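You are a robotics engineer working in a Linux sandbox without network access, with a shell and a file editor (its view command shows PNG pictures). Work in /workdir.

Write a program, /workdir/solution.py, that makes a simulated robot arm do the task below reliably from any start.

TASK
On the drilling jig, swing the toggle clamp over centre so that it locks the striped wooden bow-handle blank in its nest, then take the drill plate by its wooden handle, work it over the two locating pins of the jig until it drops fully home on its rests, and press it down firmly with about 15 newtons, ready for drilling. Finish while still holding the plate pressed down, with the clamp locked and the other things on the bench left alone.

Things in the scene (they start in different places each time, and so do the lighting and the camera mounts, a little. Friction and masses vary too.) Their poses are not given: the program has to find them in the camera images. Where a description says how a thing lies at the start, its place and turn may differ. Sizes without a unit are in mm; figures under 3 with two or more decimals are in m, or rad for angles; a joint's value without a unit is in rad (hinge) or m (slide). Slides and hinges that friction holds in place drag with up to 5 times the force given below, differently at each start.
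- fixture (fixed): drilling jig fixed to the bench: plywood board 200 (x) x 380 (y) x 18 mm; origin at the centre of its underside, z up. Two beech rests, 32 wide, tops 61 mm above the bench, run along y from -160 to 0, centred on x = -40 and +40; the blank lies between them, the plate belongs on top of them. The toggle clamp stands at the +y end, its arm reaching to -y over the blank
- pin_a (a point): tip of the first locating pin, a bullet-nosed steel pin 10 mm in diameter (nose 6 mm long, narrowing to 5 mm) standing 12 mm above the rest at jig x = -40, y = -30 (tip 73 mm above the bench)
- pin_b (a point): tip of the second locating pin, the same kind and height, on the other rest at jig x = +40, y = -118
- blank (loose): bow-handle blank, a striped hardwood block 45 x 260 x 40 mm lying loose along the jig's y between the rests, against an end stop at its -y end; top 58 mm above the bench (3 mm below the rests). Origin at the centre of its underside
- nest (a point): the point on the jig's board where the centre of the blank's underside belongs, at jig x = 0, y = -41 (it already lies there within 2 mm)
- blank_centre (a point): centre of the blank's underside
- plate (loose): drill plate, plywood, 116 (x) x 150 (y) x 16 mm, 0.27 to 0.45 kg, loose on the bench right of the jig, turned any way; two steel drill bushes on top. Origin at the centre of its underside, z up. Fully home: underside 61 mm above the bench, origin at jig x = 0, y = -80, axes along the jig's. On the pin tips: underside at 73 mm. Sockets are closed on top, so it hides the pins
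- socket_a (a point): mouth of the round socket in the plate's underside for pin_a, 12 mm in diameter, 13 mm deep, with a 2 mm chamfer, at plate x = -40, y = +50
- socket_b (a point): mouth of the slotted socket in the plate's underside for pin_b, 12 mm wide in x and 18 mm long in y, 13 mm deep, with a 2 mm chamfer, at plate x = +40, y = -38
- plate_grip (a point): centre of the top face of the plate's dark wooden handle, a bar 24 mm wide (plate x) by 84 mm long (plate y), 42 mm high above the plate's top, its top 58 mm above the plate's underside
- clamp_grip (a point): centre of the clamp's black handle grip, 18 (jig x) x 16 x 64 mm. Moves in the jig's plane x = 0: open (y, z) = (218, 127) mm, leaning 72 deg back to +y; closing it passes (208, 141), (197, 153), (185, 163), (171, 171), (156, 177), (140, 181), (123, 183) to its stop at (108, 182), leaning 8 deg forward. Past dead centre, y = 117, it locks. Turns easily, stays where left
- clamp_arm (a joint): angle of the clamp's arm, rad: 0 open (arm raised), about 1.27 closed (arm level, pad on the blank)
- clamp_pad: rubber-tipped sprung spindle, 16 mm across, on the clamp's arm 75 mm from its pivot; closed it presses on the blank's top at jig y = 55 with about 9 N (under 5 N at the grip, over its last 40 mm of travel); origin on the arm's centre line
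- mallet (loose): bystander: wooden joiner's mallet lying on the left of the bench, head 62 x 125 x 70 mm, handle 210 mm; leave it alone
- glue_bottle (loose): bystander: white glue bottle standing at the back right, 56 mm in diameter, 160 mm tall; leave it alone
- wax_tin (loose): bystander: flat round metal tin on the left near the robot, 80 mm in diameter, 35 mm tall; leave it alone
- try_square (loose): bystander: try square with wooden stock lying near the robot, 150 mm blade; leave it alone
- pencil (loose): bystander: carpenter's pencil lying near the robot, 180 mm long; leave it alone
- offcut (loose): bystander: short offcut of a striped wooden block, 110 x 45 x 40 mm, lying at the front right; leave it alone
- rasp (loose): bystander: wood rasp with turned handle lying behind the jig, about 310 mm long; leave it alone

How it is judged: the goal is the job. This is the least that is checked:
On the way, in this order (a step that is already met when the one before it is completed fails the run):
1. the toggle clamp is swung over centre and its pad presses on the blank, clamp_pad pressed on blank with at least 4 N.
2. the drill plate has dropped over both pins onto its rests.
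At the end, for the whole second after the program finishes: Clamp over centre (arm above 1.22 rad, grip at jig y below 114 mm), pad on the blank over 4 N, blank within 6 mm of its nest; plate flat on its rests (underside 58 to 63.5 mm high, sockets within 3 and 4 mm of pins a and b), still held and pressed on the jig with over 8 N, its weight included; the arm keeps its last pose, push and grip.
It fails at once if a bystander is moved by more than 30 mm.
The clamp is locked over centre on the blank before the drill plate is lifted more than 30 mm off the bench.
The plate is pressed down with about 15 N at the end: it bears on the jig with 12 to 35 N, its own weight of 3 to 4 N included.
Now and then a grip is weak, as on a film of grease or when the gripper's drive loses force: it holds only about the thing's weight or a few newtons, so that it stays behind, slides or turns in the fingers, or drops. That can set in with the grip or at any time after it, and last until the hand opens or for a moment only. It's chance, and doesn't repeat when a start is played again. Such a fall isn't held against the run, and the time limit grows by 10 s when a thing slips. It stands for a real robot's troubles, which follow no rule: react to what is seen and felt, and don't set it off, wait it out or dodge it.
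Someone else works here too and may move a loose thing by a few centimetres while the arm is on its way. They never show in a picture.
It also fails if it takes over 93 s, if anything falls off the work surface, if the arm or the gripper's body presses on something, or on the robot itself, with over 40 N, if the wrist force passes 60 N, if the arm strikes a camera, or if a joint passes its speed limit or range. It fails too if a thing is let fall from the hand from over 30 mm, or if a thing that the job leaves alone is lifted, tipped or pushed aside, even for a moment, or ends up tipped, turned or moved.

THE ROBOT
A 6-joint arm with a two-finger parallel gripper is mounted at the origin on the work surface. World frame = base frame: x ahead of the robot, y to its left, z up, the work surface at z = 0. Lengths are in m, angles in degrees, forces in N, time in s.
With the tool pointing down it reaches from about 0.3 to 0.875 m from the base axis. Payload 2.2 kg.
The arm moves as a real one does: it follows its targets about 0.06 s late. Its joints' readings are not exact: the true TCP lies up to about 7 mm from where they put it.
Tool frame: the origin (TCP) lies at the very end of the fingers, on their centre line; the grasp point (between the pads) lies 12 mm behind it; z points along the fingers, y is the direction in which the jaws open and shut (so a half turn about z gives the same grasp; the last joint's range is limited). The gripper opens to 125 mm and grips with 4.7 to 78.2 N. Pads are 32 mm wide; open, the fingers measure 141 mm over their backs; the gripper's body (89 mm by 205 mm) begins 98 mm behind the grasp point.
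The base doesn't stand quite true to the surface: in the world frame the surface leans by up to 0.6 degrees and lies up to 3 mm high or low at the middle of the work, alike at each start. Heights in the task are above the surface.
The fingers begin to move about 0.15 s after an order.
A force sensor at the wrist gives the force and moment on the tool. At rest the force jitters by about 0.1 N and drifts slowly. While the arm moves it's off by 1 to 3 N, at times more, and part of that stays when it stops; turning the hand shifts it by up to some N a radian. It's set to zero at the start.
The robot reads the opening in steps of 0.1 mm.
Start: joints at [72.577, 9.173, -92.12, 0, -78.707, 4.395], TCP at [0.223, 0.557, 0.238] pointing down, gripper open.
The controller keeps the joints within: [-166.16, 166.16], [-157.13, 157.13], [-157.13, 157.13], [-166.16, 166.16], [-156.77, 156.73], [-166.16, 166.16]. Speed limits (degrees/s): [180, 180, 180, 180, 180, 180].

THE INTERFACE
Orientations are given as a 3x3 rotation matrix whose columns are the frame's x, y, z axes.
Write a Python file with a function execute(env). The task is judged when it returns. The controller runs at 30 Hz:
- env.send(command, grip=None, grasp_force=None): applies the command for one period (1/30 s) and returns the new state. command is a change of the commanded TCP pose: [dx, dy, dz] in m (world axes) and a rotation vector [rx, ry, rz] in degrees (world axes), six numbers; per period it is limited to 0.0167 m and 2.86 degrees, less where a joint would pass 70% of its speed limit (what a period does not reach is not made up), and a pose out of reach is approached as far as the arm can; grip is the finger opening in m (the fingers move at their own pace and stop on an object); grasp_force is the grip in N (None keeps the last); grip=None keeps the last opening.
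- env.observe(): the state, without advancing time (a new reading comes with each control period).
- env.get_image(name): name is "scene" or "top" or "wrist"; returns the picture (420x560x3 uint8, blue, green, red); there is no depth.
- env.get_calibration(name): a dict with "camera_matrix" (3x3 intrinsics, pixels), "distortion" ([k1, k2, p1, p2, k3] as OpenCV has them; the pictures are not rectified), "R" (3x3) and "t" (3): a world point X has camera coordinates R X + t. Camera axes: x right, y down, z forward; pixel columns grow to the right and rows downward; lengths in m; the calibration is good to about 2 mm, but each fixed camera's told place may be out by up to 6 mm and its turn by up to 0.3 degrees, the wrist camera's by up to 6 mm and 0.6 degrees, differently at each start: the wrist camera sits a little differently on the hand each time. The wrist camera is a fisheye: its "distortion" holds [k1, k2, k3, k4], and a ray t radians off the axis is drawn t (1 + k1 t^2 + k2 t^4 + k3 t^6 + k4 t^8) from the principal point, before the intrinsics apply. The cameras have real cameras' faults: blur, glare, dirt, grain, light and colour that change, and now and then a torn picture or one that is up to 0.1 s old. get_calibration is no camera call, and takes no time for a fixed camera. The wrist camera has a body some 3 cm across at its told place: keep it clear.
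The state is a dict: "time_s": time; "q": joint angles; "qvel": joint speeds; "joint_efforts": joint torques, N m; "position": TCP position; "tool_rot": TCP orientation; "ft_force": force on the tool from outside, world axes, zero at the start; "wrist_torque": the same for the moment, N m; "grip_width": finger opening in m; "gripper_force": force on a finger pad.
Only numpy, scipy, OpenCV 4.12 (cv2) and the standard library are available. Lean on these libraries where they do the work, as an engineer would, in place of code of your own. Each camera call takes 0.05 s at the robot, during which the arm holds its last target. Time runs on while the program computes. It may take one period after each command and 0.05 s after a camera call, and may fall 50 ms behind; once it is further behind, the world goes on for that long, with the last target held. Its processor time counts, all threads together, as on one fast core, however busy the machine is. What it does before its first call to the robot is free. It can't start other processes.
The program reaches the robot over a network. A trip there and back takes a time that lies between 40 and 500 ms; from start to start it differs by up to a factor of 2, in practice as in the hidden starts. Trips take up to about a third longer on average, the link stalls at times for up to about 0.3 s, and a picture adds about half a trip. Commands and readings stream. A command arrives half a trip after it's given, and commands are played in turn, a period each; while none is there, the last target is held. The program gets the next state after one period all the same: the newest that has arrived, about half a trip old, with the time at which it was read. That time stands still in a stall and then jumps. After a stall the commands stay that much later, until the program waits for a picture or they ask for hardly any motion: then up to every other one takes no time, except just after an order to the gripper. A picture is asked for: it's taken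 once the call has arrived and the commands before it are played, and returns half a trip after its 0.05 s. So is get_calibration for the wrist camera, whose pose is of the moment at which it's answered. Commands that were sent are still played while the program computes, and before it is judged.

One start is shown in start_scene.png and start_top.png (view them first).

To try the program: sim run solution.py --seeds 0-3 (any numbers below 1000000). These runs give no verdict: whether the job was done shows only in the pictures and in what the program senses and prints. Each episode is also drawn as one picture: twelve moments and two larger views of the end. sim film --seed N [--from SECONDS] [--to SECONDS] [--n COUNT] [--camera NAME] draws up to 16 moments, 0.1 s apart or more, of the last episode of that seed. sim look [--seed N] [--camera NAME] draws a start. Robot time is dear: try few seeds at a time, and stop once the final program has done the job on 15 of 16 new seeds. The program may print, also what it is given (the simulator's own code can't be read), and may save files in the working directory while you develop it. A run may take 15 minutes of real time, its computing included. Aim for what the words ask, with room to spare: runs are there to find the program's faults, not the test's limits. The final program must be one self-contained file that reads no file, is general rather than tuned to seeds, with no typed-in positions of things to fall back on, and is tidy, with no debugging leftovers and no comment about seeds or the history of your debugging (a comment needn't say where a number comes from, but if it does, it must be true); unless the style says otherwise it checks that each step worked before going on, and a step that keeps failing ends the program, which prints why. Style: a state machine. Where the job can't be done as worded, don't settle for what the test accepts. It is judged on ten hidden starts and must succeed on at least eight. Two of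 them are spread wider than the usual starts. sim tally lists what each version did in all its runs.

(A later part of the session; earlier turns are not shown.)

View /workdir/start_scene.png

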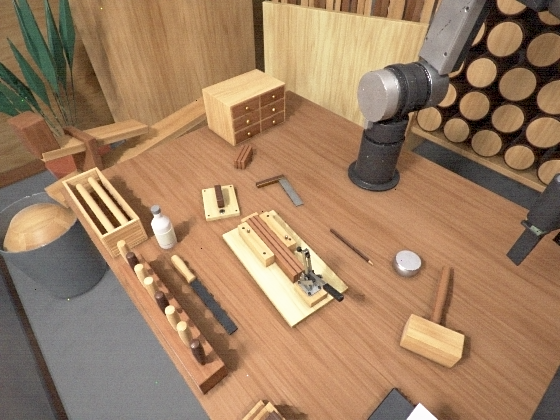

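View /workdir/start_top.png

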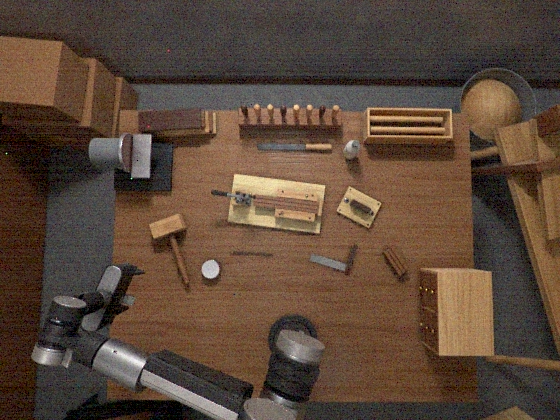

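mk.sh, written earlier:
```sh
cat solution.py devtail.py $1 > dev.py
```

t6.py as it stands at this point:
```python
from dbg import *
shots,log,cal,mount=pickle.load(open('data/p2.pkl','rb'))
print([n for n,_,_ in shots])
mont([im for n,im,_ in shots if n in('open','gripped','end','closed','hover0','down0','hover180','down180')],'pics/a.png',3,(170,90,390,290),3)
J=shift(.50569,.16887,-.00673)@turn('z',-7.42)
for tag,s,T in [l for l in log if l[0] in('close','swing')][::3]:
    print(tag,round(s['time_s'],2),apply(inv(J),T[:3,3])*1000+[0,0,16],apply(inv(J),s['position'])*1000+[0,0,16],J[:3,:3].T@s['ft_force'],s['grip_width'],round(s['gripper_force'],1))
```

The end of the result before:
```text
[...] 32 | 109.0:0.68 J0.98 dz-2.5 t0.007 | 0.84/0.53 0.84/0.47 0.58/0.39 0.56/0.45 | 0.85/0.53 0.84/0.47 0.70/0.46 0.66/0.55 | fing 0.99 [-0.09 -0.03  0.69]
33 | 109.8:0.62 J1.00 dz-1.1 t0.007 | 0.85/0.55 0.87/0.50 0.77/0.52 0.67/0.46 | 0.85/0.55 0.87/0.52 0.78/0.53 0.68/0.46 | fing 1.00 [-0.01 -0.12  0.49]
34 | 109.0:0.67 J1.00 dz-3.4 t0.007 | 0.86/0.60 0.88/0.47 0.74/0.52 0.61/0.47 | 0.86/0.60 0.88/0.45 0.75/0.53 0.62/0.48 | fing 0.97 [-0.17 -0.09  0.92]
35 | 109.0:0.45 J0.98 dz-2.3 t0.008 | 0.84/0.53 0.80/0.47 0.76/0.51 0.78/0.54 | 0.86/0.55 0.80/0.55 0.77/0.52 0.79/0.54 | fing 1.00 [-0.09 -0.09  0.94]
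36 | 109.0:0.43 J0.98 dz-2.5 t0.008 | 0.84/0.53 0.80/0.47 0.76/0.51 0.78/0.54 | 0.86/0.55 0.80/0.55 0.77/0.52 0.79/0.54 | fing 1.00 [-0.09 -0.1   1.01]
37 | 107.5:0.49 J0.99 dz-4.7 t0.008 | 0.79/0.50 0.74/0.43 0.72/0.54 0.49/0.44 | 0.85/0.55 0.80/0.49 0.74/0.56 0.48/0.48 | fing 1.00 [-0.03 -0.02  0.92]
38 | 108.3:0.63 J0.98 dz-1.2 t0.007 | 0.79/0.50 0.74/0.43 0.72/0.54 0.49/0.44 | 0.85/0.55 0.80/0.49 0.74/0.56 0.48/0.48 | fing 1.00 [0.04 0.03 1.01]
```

```bash
cd /workdir && sh mk.sh; sim run dev.py --seeds 506 2>&1 | tail -18; python3 show.py 39 fits | cut -c1-200
```

```text
seed 506: ran (66.78 s, 2.12 s of it while the program computed)
  peaks (forces smoothed over 0.04 s; joint_speed as a share of its limit): {'wrist_N': 18.8, 'joint_speed': 0.44}; upsets: ['plate was moved 34 mm at 23.6 s']
  printed:
     21.2 s  clamp locked: its grip is seen at y = 107 mm
     46.1 s  plate lowered: (0.6, 0.6, 8.7) mm from home
     46.1 s  the plate won't go home this way round
     58.3 s  plate lowered: (0.3, -0.3, -0.9) mm from home
     64.1 s  done: the plate is home and bears on the jig with 19.9 N
    after: Fz 19.7..20.0 F [-0.34  0.6  19.83] cop [-0.98 12.51] home [ 0.19 -0.23 -2.06  0.12 -0.1   0.41] inhand [ -0.45  -0.76 -27.19   0.03   0.01   0.  ]
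    survey@0.1 inspect_clamp@0.1 grip_clamp@5.7 swing_clamp@11.5 inspect_clamp@18.1 find_plate@21.2 approach_plate@25.2 grip_plate@28.4 lift@34.5 carry@36.7 align@39.3 lower@42.9 check_seat@44.8 carry@46.1 align@49.3 lower@53.7 check_seat@56.7 press@58.3 bottle (array([ 0.71, -0.26]), array([0.02, 0.02]))
    rec/r39_27538.pkl
seed 506 drawn, picture: /workdir/pics/film_83_506.png
1 run
2 inspect_clamp 5.7 fingers [453.43  41.45 266.07  86.87   0.13 179.59] rel [ 2.8  -1.31 -5.9   0.18 -0.14 -0.27] 1.0 0
2 inspect_clamp 5.7 jig [541.27   9.1   -3.5   -2.52  -0.     0.14] rel [  87.43  -25.05 -263.88    0.44    0.14    0.12] 0.96 2
3 grip_clamp 8.9 jig [544.76   6.89  -1.33  -2.52  -0.     0.14] rel [   1.64 -220.37 -201.24   -0.03    0.18   -0.04] 0.93 0
4 inspect_clamp 21.2 jig [541.28   8.87  -3.87  -2.5   -0.03   0.15] rel [  84.12  -28.01 -262.57   -0.01    0.08    0.01] 0.99 2
5 find_plate 25.2 plate [ 507.22 -435.25    0.55   71.57  -29.68    0.95] rel [ -12.61   26.31 -219.58  179.52  -29.81    0.94] 0.35 0
5 find_plate 25.2 plate [ 491.94 -479.03   -4.14   71.12    1.96    0.75] rel [  33.74   25.27 -224.37  179.07    1.84    0.75] 0.87 1
5 find_plate 25.2 plate [ 364.44 -449.05   64.92  138.28    4.25    5.1 ] rel [  44.67 -105.27 -155.34 -113.78    4.2     4.98] 0.35 1
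5 find_plate 25.2 plate [ 365.86 -446.8    63.63  136.78    4.44    1.8 ] rel [  42.08 -104.6  -156.62 -115.28    4.38    1.69] 0.37 1
5 find_plate 25.2 plate [ 491.97 -479.02   -3.91   71.12    1.96    0.65] rel [  33.72   25.3  -224.15  179.07    1.84    0.65] 0.86 1
5 find_plate 25.2 plate [ 318.48 -465.45   36.22  141.7    -3.54   16.45] rel [  74.38 -143.94 -184.11 -110.34   -3.59   16.33] 0.34 2
5 find_plate 25.2 plate [ 362.01 -450.95   65.28  140.31    3.52   11.15] rel [  47.23 -106.99 -154.98 -111.75    3.48   11.03] 0.35 1
5 find_plate 25.2 plate [ 491.63 -479.01   -4.37   70.91    2.1     4.42] rel [  33.81   24.97 -224.6   178.86    1.97    4.43] 0.84 1
5 find_plate 25.2 plate [ 369.49 -429.94   52.92  128.5    -0.57  -14.72] rel [  24.91 -106.35 -167.3  -123.54   -0.64  -14.83] 0.4 1
5 find_plate 25.2 plate [ 370.49 -431.47   56.48  129.12   -0.36  -14.07] rel [  26.07 -104.93 -163.73 -122.93   -0.43  -14.18] 0.37 1
5 find_plate 25.2 plate [ 507.63 -484.53   -4.35   71.16    2.12   -6.48] rel [  34.13   41.89 -224.59  179.11    1.99   -6.48] 0.52 1
5 find_plate 25.2 plate [ 366.71 -450.57   66.82  138.91    6.15    4.44] rel [  45.42 -102.64 -153.45 -113.15    6.1     4.32] 0.36 1
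5 find_plate 25.2 plate [ 376.74 -456.84   68.5   139.76   22.03    3.82] rel [  48.3   -91.16 -151.77 -112.33   21.98    3.69] 0.21 1
5 find_plate 25.2 plate [ 491.91 -479.16   -3.89   71.18    2.33    0.7 ] rel [  33.87   25.28 -224.12  179.13    2.21    0.7 ] 0.87 1
5 find_plate 25.2 plate [ 329.25 -416.76   36.86  135.68  -27.95    1.2 ] rel [  24.73 -148.7  -183.36 -116.31  -28.01    1.07] 0.37 2
5 find_plate 25.2 plate [ 359.1  -434.72   92.18  132.3   -18.94   -1.55] rel [  32.74 -114.77 -128.06 -119.71  -19.     -1.67] 0.22 1
5 find_plate 25.2 plate [ 492.04 -478.89   -3.9    71.06    1.63    0.61] rel [  33.57   25.32 -224.13  179.01    1.5     0.61] 0.87 1
6 approach_plate 28.4 plate [ 489.95 -477.71   -6.99   70.92    1.15    0.32] rel [ -0.73  -3.37 -83.1  179.77   1.01   0.35] 0.8 3
6 approach_plate 28.4 plate [ 489.95 -477.71   -6.99   70.92    1.16    0.32] rel [ -0.73  -3.37 -83.1  179.77   1.01   0.35] 0.8 3
6 approach_plate 28.4 plate [ 502.85 -482.11   -6.83   71.      1.33    0.68] rel [ -0.74  10.26 -82.94 179.85   1.18   0.71] 0.55 2
6 approach_plate 28.4 plate [ 526.95 -493.72   57.22   73.97    1.96    3.54] rel [   2.62   36.85  -18.91 -177.18    1.81    3.55] 0.34 2
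6 approach_plate 28.4 plate [ 502.59 -475.68   18.82   68.88   -3.21    6.56] rel [ -6.68   7.95 -57.27 177.73  -3.35   6.59] 0.4 2
6 approach_plate 28.4 plate [ 489.83 -477.68   -7.07   70.92    1.19    0.88] rel [ -0.72  -3.49 -83.18 179.76   1.05   0.91] 0.8 3
6 approach_plate 28.4 plate [ 502.27 -478.52   18.43   70.24   -0.54   15.32] rel [ -3.89   8.57 -57.67 179.09  -0.68  15.35] 0.25 3
6 approach_plate 28.4 plate [ 492.05 -473.83   53.77   71.33   -6.42   24.17] rel [  -4.93   -2.61  -22.33 -179.83   -6.57   24.2 ] 0.46 1
6 approach_plate 28.4 plate [ 526.11 -489.89   -4.24   71.37    1.24   -5.24] rel [  -0.88   34.79  -80.36 -179.78    1.1    -5.22] 0.59 0
6 approach_plate 28.4 plate [ 545.77 -491.89   54.88   70.93   -4.88  -14.83] rel [ -5.19  54.07 -21.24 179.78  -5.02 -14.8 ] 0.21 1
6 approach_plate 28.4 plate [ 521.97 -491.93   69.99   77.16    1.53  -18.96] rel [   2.57   31.56   -6.13 -173.99    1.39  -18.95] 0.22 2
6 approach_plate 28.4 plate [ 507.29 -492.6    38.81   70.44   12.89   -0.2 ] rel [  7.87  17.87 -37.33 179.29  12.74  -0.18] 0.44 1
6 approach_plate 28.4 plate [ 523.87 -502.71   60.39   74.92   12.24    9.32] rel [  12.14   36.84  -15.76 -176.23   12.1     9.33] 0.37 0
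6 approach_plate 28.4 plate [ 504.04 -495.05   56.7    70.14   12.81   -1.12] rel [ 11.28  15.6  -19.44 179.    12.66  -1.1 ] 0.38 1
6 approach_plate 28.4 plate [ 519.5  -462.41   27.07   72.8   -22.76   -5.03] rel [ -24.67   19.67  -48.98 -178.37  -22.91   -5.01] 0.33 2
6 approach_plate 28.4 plate [ 537.02 -476.61   55.68   74.22  -15.78    8.84] rel [ -16.82   40.85  -20.41 -176.93  -15.92    8.85] 0.12 3
6 approach_plate 28.4 plate [ 512.23 -468.72   61.29   68.82   -9.88    6.34] rel [-16.27  14.84 -14.78 177.66 -10.02   6.37] 0.4 1
7 grip_plate 31.7 plate [ 490.1  -477.46   -9.46   70.6     0.01   -0.01] rel [ -0.32  -0.85 -26.57 179.66  -0.13   0.02] 0.76 4
8 grip_plate 34.5 held [ 490.07 -477.72   -9.34   71.31    0.14   -0.05] rel [  -0.16   -0.99  -26.61 -179.62   -0.01   -0.  ] 0.86 3
9 lift 36.7 held [ 489.78 -477.06    9.59   71.18    0.1     0.  ] rel [  -0.37   -1.    -27.4  -179.75   -0.02   -0.  ] 0.87 3
10 align 40.9 held [539.4  -71.31 105.46  -2.74   0.11   0.14] rel [ -1.17  -1.31 -28.05 179.98  -0.02  -0.  ] 0.68 3
10 align 40.9 jig [539.21   5.88  -5.51  -2.44  -0.03   0.14] rel [   2.44  -78.14 -139.22 -179.71   -0.16   -0.  ] 0.99 0
11 align 42.7 held [536.62 -75.15  75.41  -2.25   0.07   0.13] rel [  -0.97   -0.73  -29.08 -179.83   -0.01   -0.  ] 0.56 3
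11 align 42.7 jig [539.73   5.97  -5.23  -2.52  -0.03   0.12] rel [  -0.78  -81.72 -109.9   179.9    -0.12   -0.01] 1.0 0
12 check_seat 46.1 held [536.34 -73.55  63.94  -2.45   0.07   0.09] rel [  -0.93   -1.48  -29.35 -179.85   -0.02   -0.  ] 0.82 3
12 check_seat 46.1 jig [539.24   5.96  -5.59  -2.5   -0.02   0.11] rel [  -0.34  -80.93  -99.01 -179.91   -0.11    0.02] 0.98 0
13 align 51.3 held [537.47 -73.76 106.63  -2.42  -0.16   0.14] rel [ -0.16  -0.84 -27.14   0.21   0.02   0.  ] 0.76 3
13 align 51.3 jig [540.19   6.64  -3.88  -2.5   -0.02   0.21] rel [  -1.48   79.33 -137.83    0.13    0.16    0.07] 0.98 0
14 align 53.5 held [537.62 -73.86  77.6   -2.6   -0.16   0.23] rel [ -0.17  -0.81 -27.53   0.09   0.02   0.  ] 0.82 3
14 align 53.5 jig [540.02   5.87  -3.5   -2.57  -0.01   0.32] rel [  -1.76   78.63 -108.92    0.12    0.17    0.1 ] 1.0 0
15 check_seat 58.3 held [536.5  -74.68  55.5   -2.52  -0.18   0.3 ] rel [ -0.42  -0.54 -26.16   0.06   0.02   0.  ] 0.89 3
15 check_seat 58.3 jig [539.91   5.99  -3.98  -2.61   0.01   0.42] rel [ -0.85  79.89 -86.05  -0.03   0.2    0.12] 0.98 0
16 press 63.6 held [536.41 -74.55  54.29  -2.51  -0.07   0.92] rel [ -0.45  -0.76 -27.19   0.03   0.01   0.  ] 0.97 3
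16 press 63.6 jig [539.9    6.13  -3.93  -2.63   0.02   0.51] rel [ -0.61  79.05 -86.71  -0.1    0.1   -0.41] 0.98 0
```

```bash
cd /workdir && cp solution.py final5.py && sim run solution.py --seeds 600-607 2>&1 | grep -v drawn
```

```text
seed 600: ran (43.09 s, 1.02 s of it while the program computed)
  peaks (forces smoothed over 0.04 s; joint_speed as a share of its limit): {'wrist_N': 19.75, 'joint_speed': 0.52}
  printed:
     19.2 s  clamp locked: its grip is seen at y = 107 mm
     37.2 s  plate lowered: (-0.2, -0.0, 1.4) mm from home
     41.5 s  done: the plate is home and bears on the jig with 18.4 N
seed 601: ran (49.57 s, 1.01 s of it while the program computed)
  peaks (forces smoothed over 0.04 s; joint_speed as a share of its limit): {'wrist_N': 19.45, 'joint_speed': 0.42}
  printed:
     19.5 s  clamp locked: its grip is seen at y = 107 mm
     35.5 s  plate lowered: (1.2, -0.2, 12.3) mm from home
     35.5 s  the plate won't go home this way round
     45.2 s  plate lowered: (1.1, 0.1, -0.6) mm from home
     48.0 s  done: the plate is home and bears on the jig with 17.0 N
seed 602: ran (48.42 s, 1.02 s of it while the program computed)
  peaks (forces smoothed over 0.04 s; joint_speed as a share of its limit): {'wrist_N': 18.7, 'joint_speed': 0.42}
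  printed:
     18.2 s  clamp locked: its grip is seen at y = 107 mm
     33.3 s  plate lowered: (3.0, 0.3, 12.7) mm from home
     33.3 s  the plate won't go home this way round
     42.1 s  plate lowered: (0.8, -0.5, 1.5) mm from home
     46.9 s  done: the plate is home and bears on the jig with 19.5 N
seed 603: ran (40.1 s, 1.03 s of it while the program computed)
  peaks (forces smoothed over 0.04 s; joint_speed as a share of its limit): {'wrist_N': 22.18, 'joint_speed': 0.24}
  printed:
     18.6 s  clamp locked: its grip is seen at y = 109 mm
     36.1 s  plate lowered: (0.5, -0.2, -0.7) mm from home
     38.6 s  done: the plate is home and bears on the jig with 19.7 N
seed 604: ran (46.22 s, 1.07 s of it while the program computed)
  peaks (forces smoothed over 0.04 s; joint_speed as a share of its limit): {'wrist_N': 22.49, 'joint_speed': 0.41}; upsets: ['plate was moved 19 mm at 20.6 s']
  printed:
     17.4 s  clamp locked: its grip is seen at y = 109 mm
     32.8 s  plate lowered: (1.2, 0.4, 11.8) mm from home
     32.8 s  the plate won't go home this way round
     41.1 s  plate lowered: (0.5, -0.2, -0.1) mm from home
     44.7 s  done: the plate is home and bears on the jig with 17.9 N
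seed 605: ran (39.89 s, 0.95 s of it while the program computed)
  peaks (forces smoothed over 0.04 s; joint_speed as a share of its limit): {'wrist_N': 20.09, 'joint_speed': 0.46}
  printed:
     16.9 s  clamp locked: its grip is seen at y = 108 mm
     34.6 s  plate lowered: (0.0, -0.4, 0.6) mm from home
     38.4 s  done: the plate is home and bears on the jig with 18.2 N
seed 606: ran (52.74 s, 1.1 s of it while the program computed)
  peaks (forces smoothed over 0.04 s; joint_speed as a share of its limit): {'wrist_N': 18.55, 'joint_speed': 0.41}; upsets: ['plate was moved 31 mm at 21.1 s']
  printed:
     18.8 s  clamp locked: its grip is seen at y = 108 mm
     36.7 s  plate lowered: (3.4, 0.5, 13.0) mm from home
     36.7 s  the plate won't go home this way round
     46.6 s  plate lowered: (0.6, -0.1, 1.7) mm from home
     51.1 s  done: the plate is home and bears on the jig with 18.5 N
seed 607: ran (49.28 s, 1.12 s of it while the program computed)
  peaks (forces smoothed over 0.04 s; joint_speed as a share of its limit): {'wrist_N': 21.05, 'joint_speed': 0.42}; upsets: ['plate was moved 21 mm at 20.5 s']
  printed:
     19.0 s  clamp locked: its grip is seen at y = 108 mm
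     34.9 s  plate lowered: (2.4, 0.2, 11.2) mm from home
     34.9 s  the plate won't go home this way round
     44.1 s  plate lowered: (0.5, 0.1, 0.1) mm from home
     47.6 s  done: the plate is home and bears on the jig with 19.9 N
8 run
```

```bash
cd /workdir && sim run solution.py --seeds 608-615 2>&1 | grep -v drawn; sim tally | tail -9; ls pics/film_*_6??.png
```

```text
seed 608: ran (42.12 s, 0.99 s of it while the program computed)
  peaks (forces smoothed over 0.04 s; joint_speed as a share of its limit): {'wrist_N': 20.24, 'joint_speed': 0.27}; upsets: ['plate was moved 16 mm at 19.1 s']
  printed:
     17.0 s  clamp locked: its grip is seen at y = 109 mm
     35.0 s  plate lowered: (1.2, -0.8, -2.9) mm from home
     40.5 s  done: the plate is home and bears on the jig with 18.2 N
seed 609: ran (46.63 s, 0.99 s of it while the program computed)
  peaks (forces smoothed over 0.04 s; joint_speed as a share of its limit): {'wrist_N': 19.53, 'joint_speed': 0.42}; upsets: ['plate was moved 28 mm at 19.3 s']
  printed:
     17.6 s  clamp locked: its grip is seen at y = 108 mm
     32.6 s  plate lowered: (0.6, 0.3, 12.7) mm from home
     32.6 s  the plate won't go home this way round
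     41.2 s  plate lowered: (-0.2, 0.2, 1.6) mm from home
     45.1 s  done: the plate is home and bears on the jig with 19.6 N
seed 610: ran (40.44 s, 1.03 s of it while the program computed)
  peaks (forces smoothed over 0.04 s; joint_speed as a share of its limit): {'wrist_N': 19.78, 'joint_speed': 0.24}
  printed:
     17.4 s  clamp locked: its grip is seen at y = 108 mm
     34.2 s  plate lowered: (0.9, -0.0, 0.4) mm from home
     38.9 s  done: the plate is home and bears on the jig with 18.7 N
seed 611: ran (39.82 s, 1.02 s of it while the program computed)
  peaks (forces smoothed over 0.04 s; joint_speed as a share of its limit): {'wrist_N': 19.36, 'joint_speed': 0.23}
  printed:
     17.4 s  clamp locked: its grip is seen at y = 108 mm
     35.1 s  plate lowered: (1.0, -0.1, 1.2) mm from home
     38.3 s  done: the plate is home and bears on the jig with 18.0 N
seed 612: ran (41.23 s, 0.94 s of it while the program computed)
  peaks (forces smoothed over 0.04 s; joint_speed as a share of its limit): {'wrist_N': 18.74, 'joint_speed': 0.25}
  printed:
     18.2 s  clamp locked: its grip is seen at y = 108 mm
     35.1 s  plate lowered: (1.0, -0.5, 0.1) mm from home
     39.7 s  done: the plate is home and bears on the jig with 18.5 N
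seed 613: ran (43.43 s, 1.05 s of it while the program computed)
  peaks (forces smoothed over 0.04 s; joint_speed as a share of its limit): {'wrist_N': 23.9, 'joint_speed': 0.28}
  printed:
     18.7 s  clamp locked: its grip is seen at y = 109 mm
     36.1 s  plate lowered: (0.9, -0.3, 0.6) mm from home
     41.9 s  done: the plate is home and bears on the jig with 17.1 N
seed 614: ran (43.63 s, 0.98 s of it while the program computed)
  peaks (forces smoothed over 0.04 s; joint_speed as a share of its limit): {'wrist_N': 19.46, 'joint_speed': 0.27}
  printed:
     18.8 s  clamp locked: its grip is seen at y = 108 mm
     36.1 s  plate lowered: (1.2, -0.3, 0.8) mm from home
     42.1 s  done: the plate is home and bears on the jig with 19.2 N
seed 615: ran (39.6 s, 1.18 s of it while the program computed)
  peaks (forces smoothed over 0.04 s; joint_speed as a share of its limit): {'wrist_N': 20.71, 'joint_speed': 0.26}; upsets: ['plate was moved 25 mm at 19.0 s']
  printed:
     17.5 s  clamp locked: its grip is seen at y = 110 mm
     33.6 s  plate lowered: (-0.0, -0.2, 1.7) mm from home
     38.1 s  done: the plate is home and bears on the jig with 20.0 N
8 run
version 21, solution.py: 8 runs, on seeds 300-307; peak wrist force 23 N, highest fall 1 mm, largest shift of a thing to be left alone 0 mm
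version 22, dev.py: 1 runs, on seeds 301; peak wrist force 17 N, highest fall 0 mm, largest shift of a thing to be left alone 0 mm
version 23, solution.py: 8 runs, on seeds 400-407; peak wrist force 22 N, highest fall 0 mm, largest shift of a thing to be left alone 0 mm
version 24, dev.py: 1 runs, on seeds 400; peak wrist force 19 N, highest fall 0 mm, largest shift of a thing to be left alone 0 mm
version 25, dev.py: 2 runs, on seeds 400,506; peak wrist force 19 N, highest fall 0 mm, largest shift of a thing to be left alone 0 mm
version 26, solution.py: 8 runs, on seeds 500-507; peak wrist force 20 N, highest fall 0 mm, largest shift of a thing to be left alone 0 mm
version 27, dev.py: 1 runs, on seeds 506; peak wrist force 17 N, highest fall 0 mm, largest shift of a thing to be left alone 0 mm
version 28, dev.py: 1 runs, on seeds 506; peak wrist force 19 N, highest fall 0 mm, largest shift of a thing to be left alone 0 mm
version 29, solution.py as it stands: 16 runs, on seeds 600-615; peak wrist force 24 N, highest fall 0 mm, largest shift of a thing to be left alone 0 mm
pics/film_91_600.png
pics/film_91_601.png
pics/film_91_602.png
pics/film_91_603.png
pics/film_91_604.png
pics/film_91_605.png
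pics/film_91_606.png
pics/film_91_607.png
pics/film_99_608.png
pics/film_99_609.png
pics/film_99_610.png
pics/film_99_611.png
pics/film_99_612.png
pics/film_99_613.png
pics/film_99_614.png
pics/film_99_615.png
```

```bash
cd /workdir && python3 - <<'EOF'
import cv2,glob,numpy as np
T=[]
for f in sorted(glob.glob('pics/film_*_6??.png'),key=lambda f:f[-7:]):
    im=cv2.imread(f);w=im[675:,:600][60:290,200:400];s=im[450:675,900:1200][45:175,90:220]
    t=np.hstack([cv2.resize(w,(240,276)),cv2.resize(s,(276,276),interpolation=cv2.INTER_CUBIC)]);cv2.putText(t,f[-7:-4],(4,22),0,.7,(255,255,0),2);T.append(t)
cv2.imwrite('pics/a.png',np.vstack([np.hstack(T[i:i+4]) for i in range(0,16,4)]))
EOF
python3 -m pyflakes solution.py; cmp solution.py final5.py; grep -n -i -E "seed|debug|open\(|pickle|import " solution.py; awk 'length>110' solution.py | wc -l
```

View /workdir/pics/a.png

```text
7:from collections import Counter
8:from dataclasses import dataclass
9:from enum import Enum, auto
11:import cv2
12:import numpy as np
13:from scipy.interpolate import CubicSpline
14:from scipy.ndimage import map_coordinates
15:from scipy.optimize import least_squares
16:from scipy.signal.windows import tukey
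17:from scipy.spatial.distance import cdist
18:from scipy.spatial.transform import Rotation
0
```

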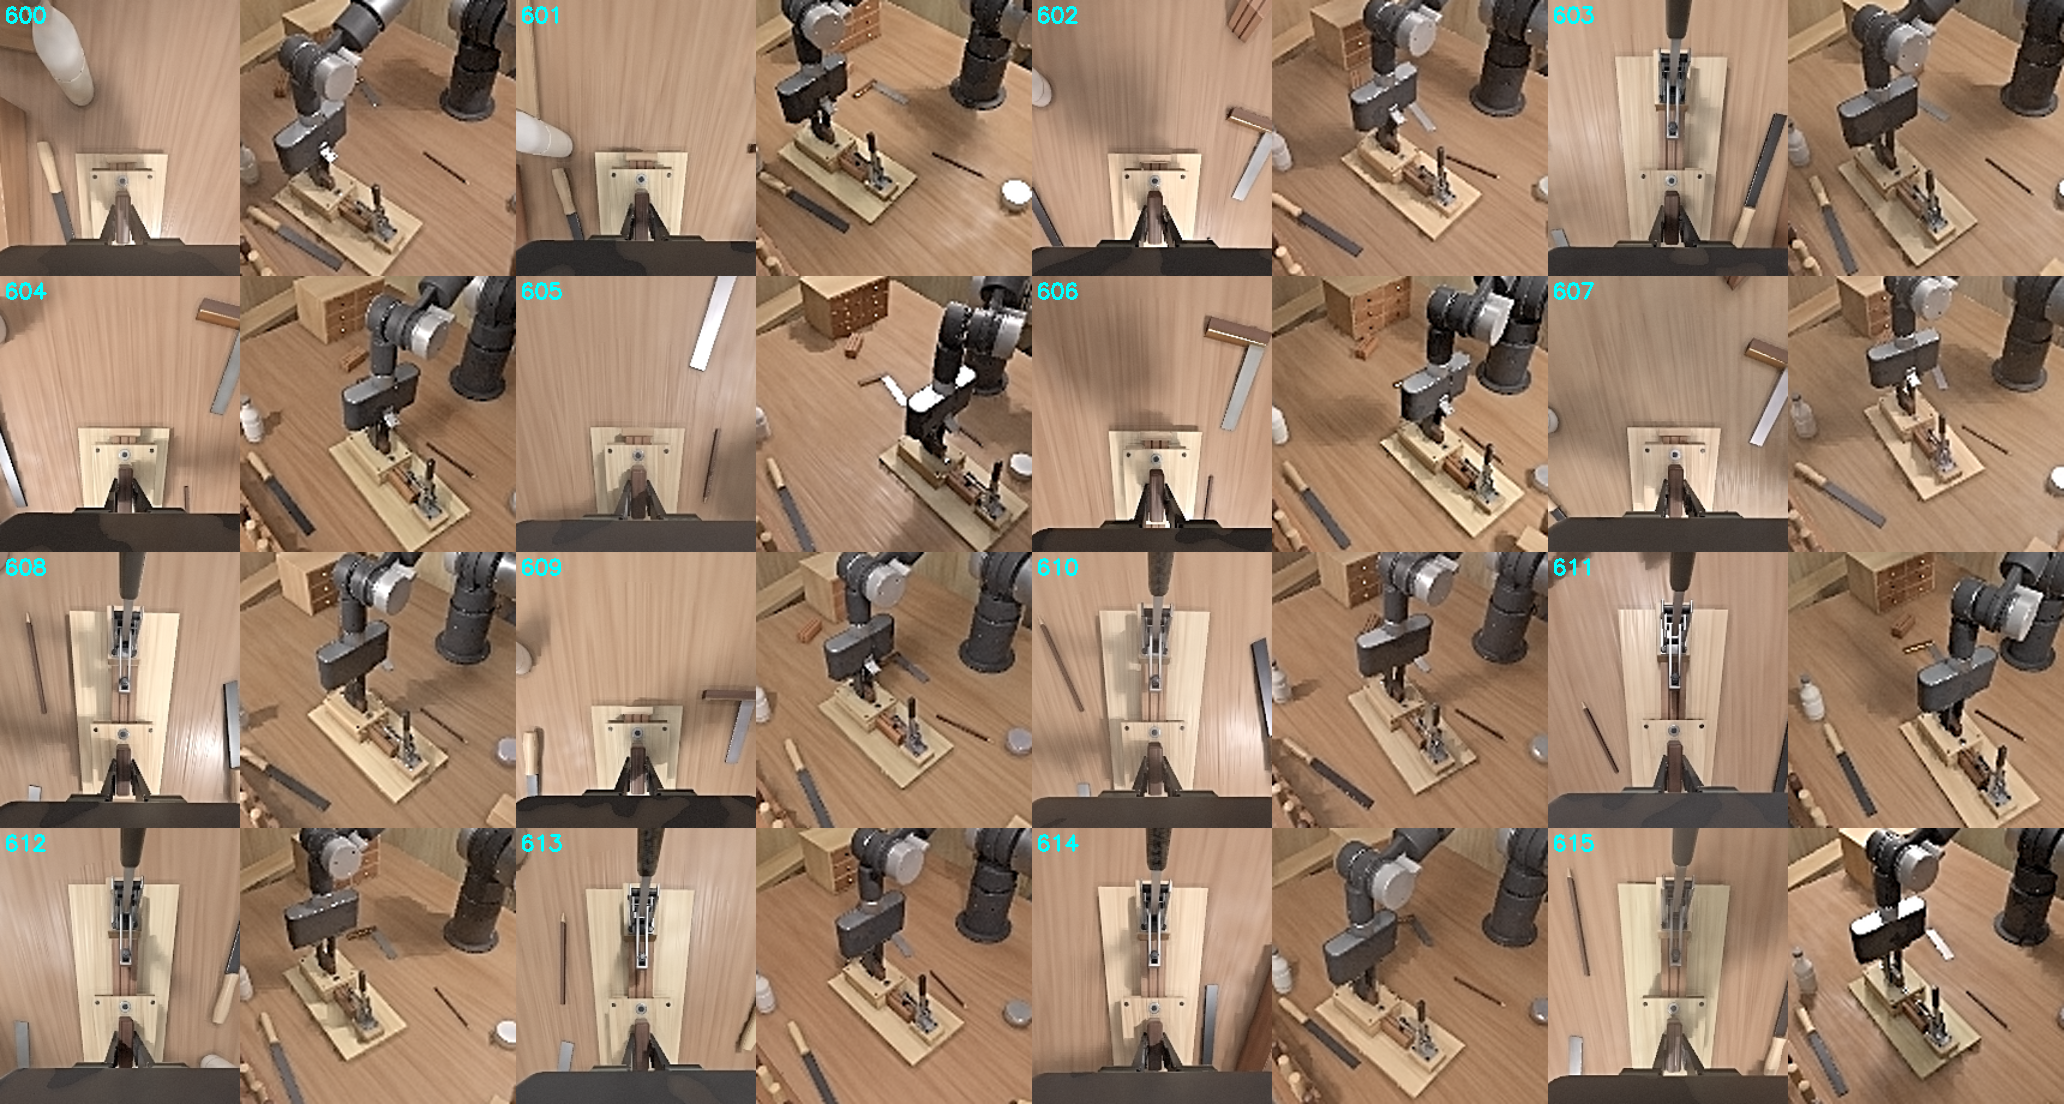

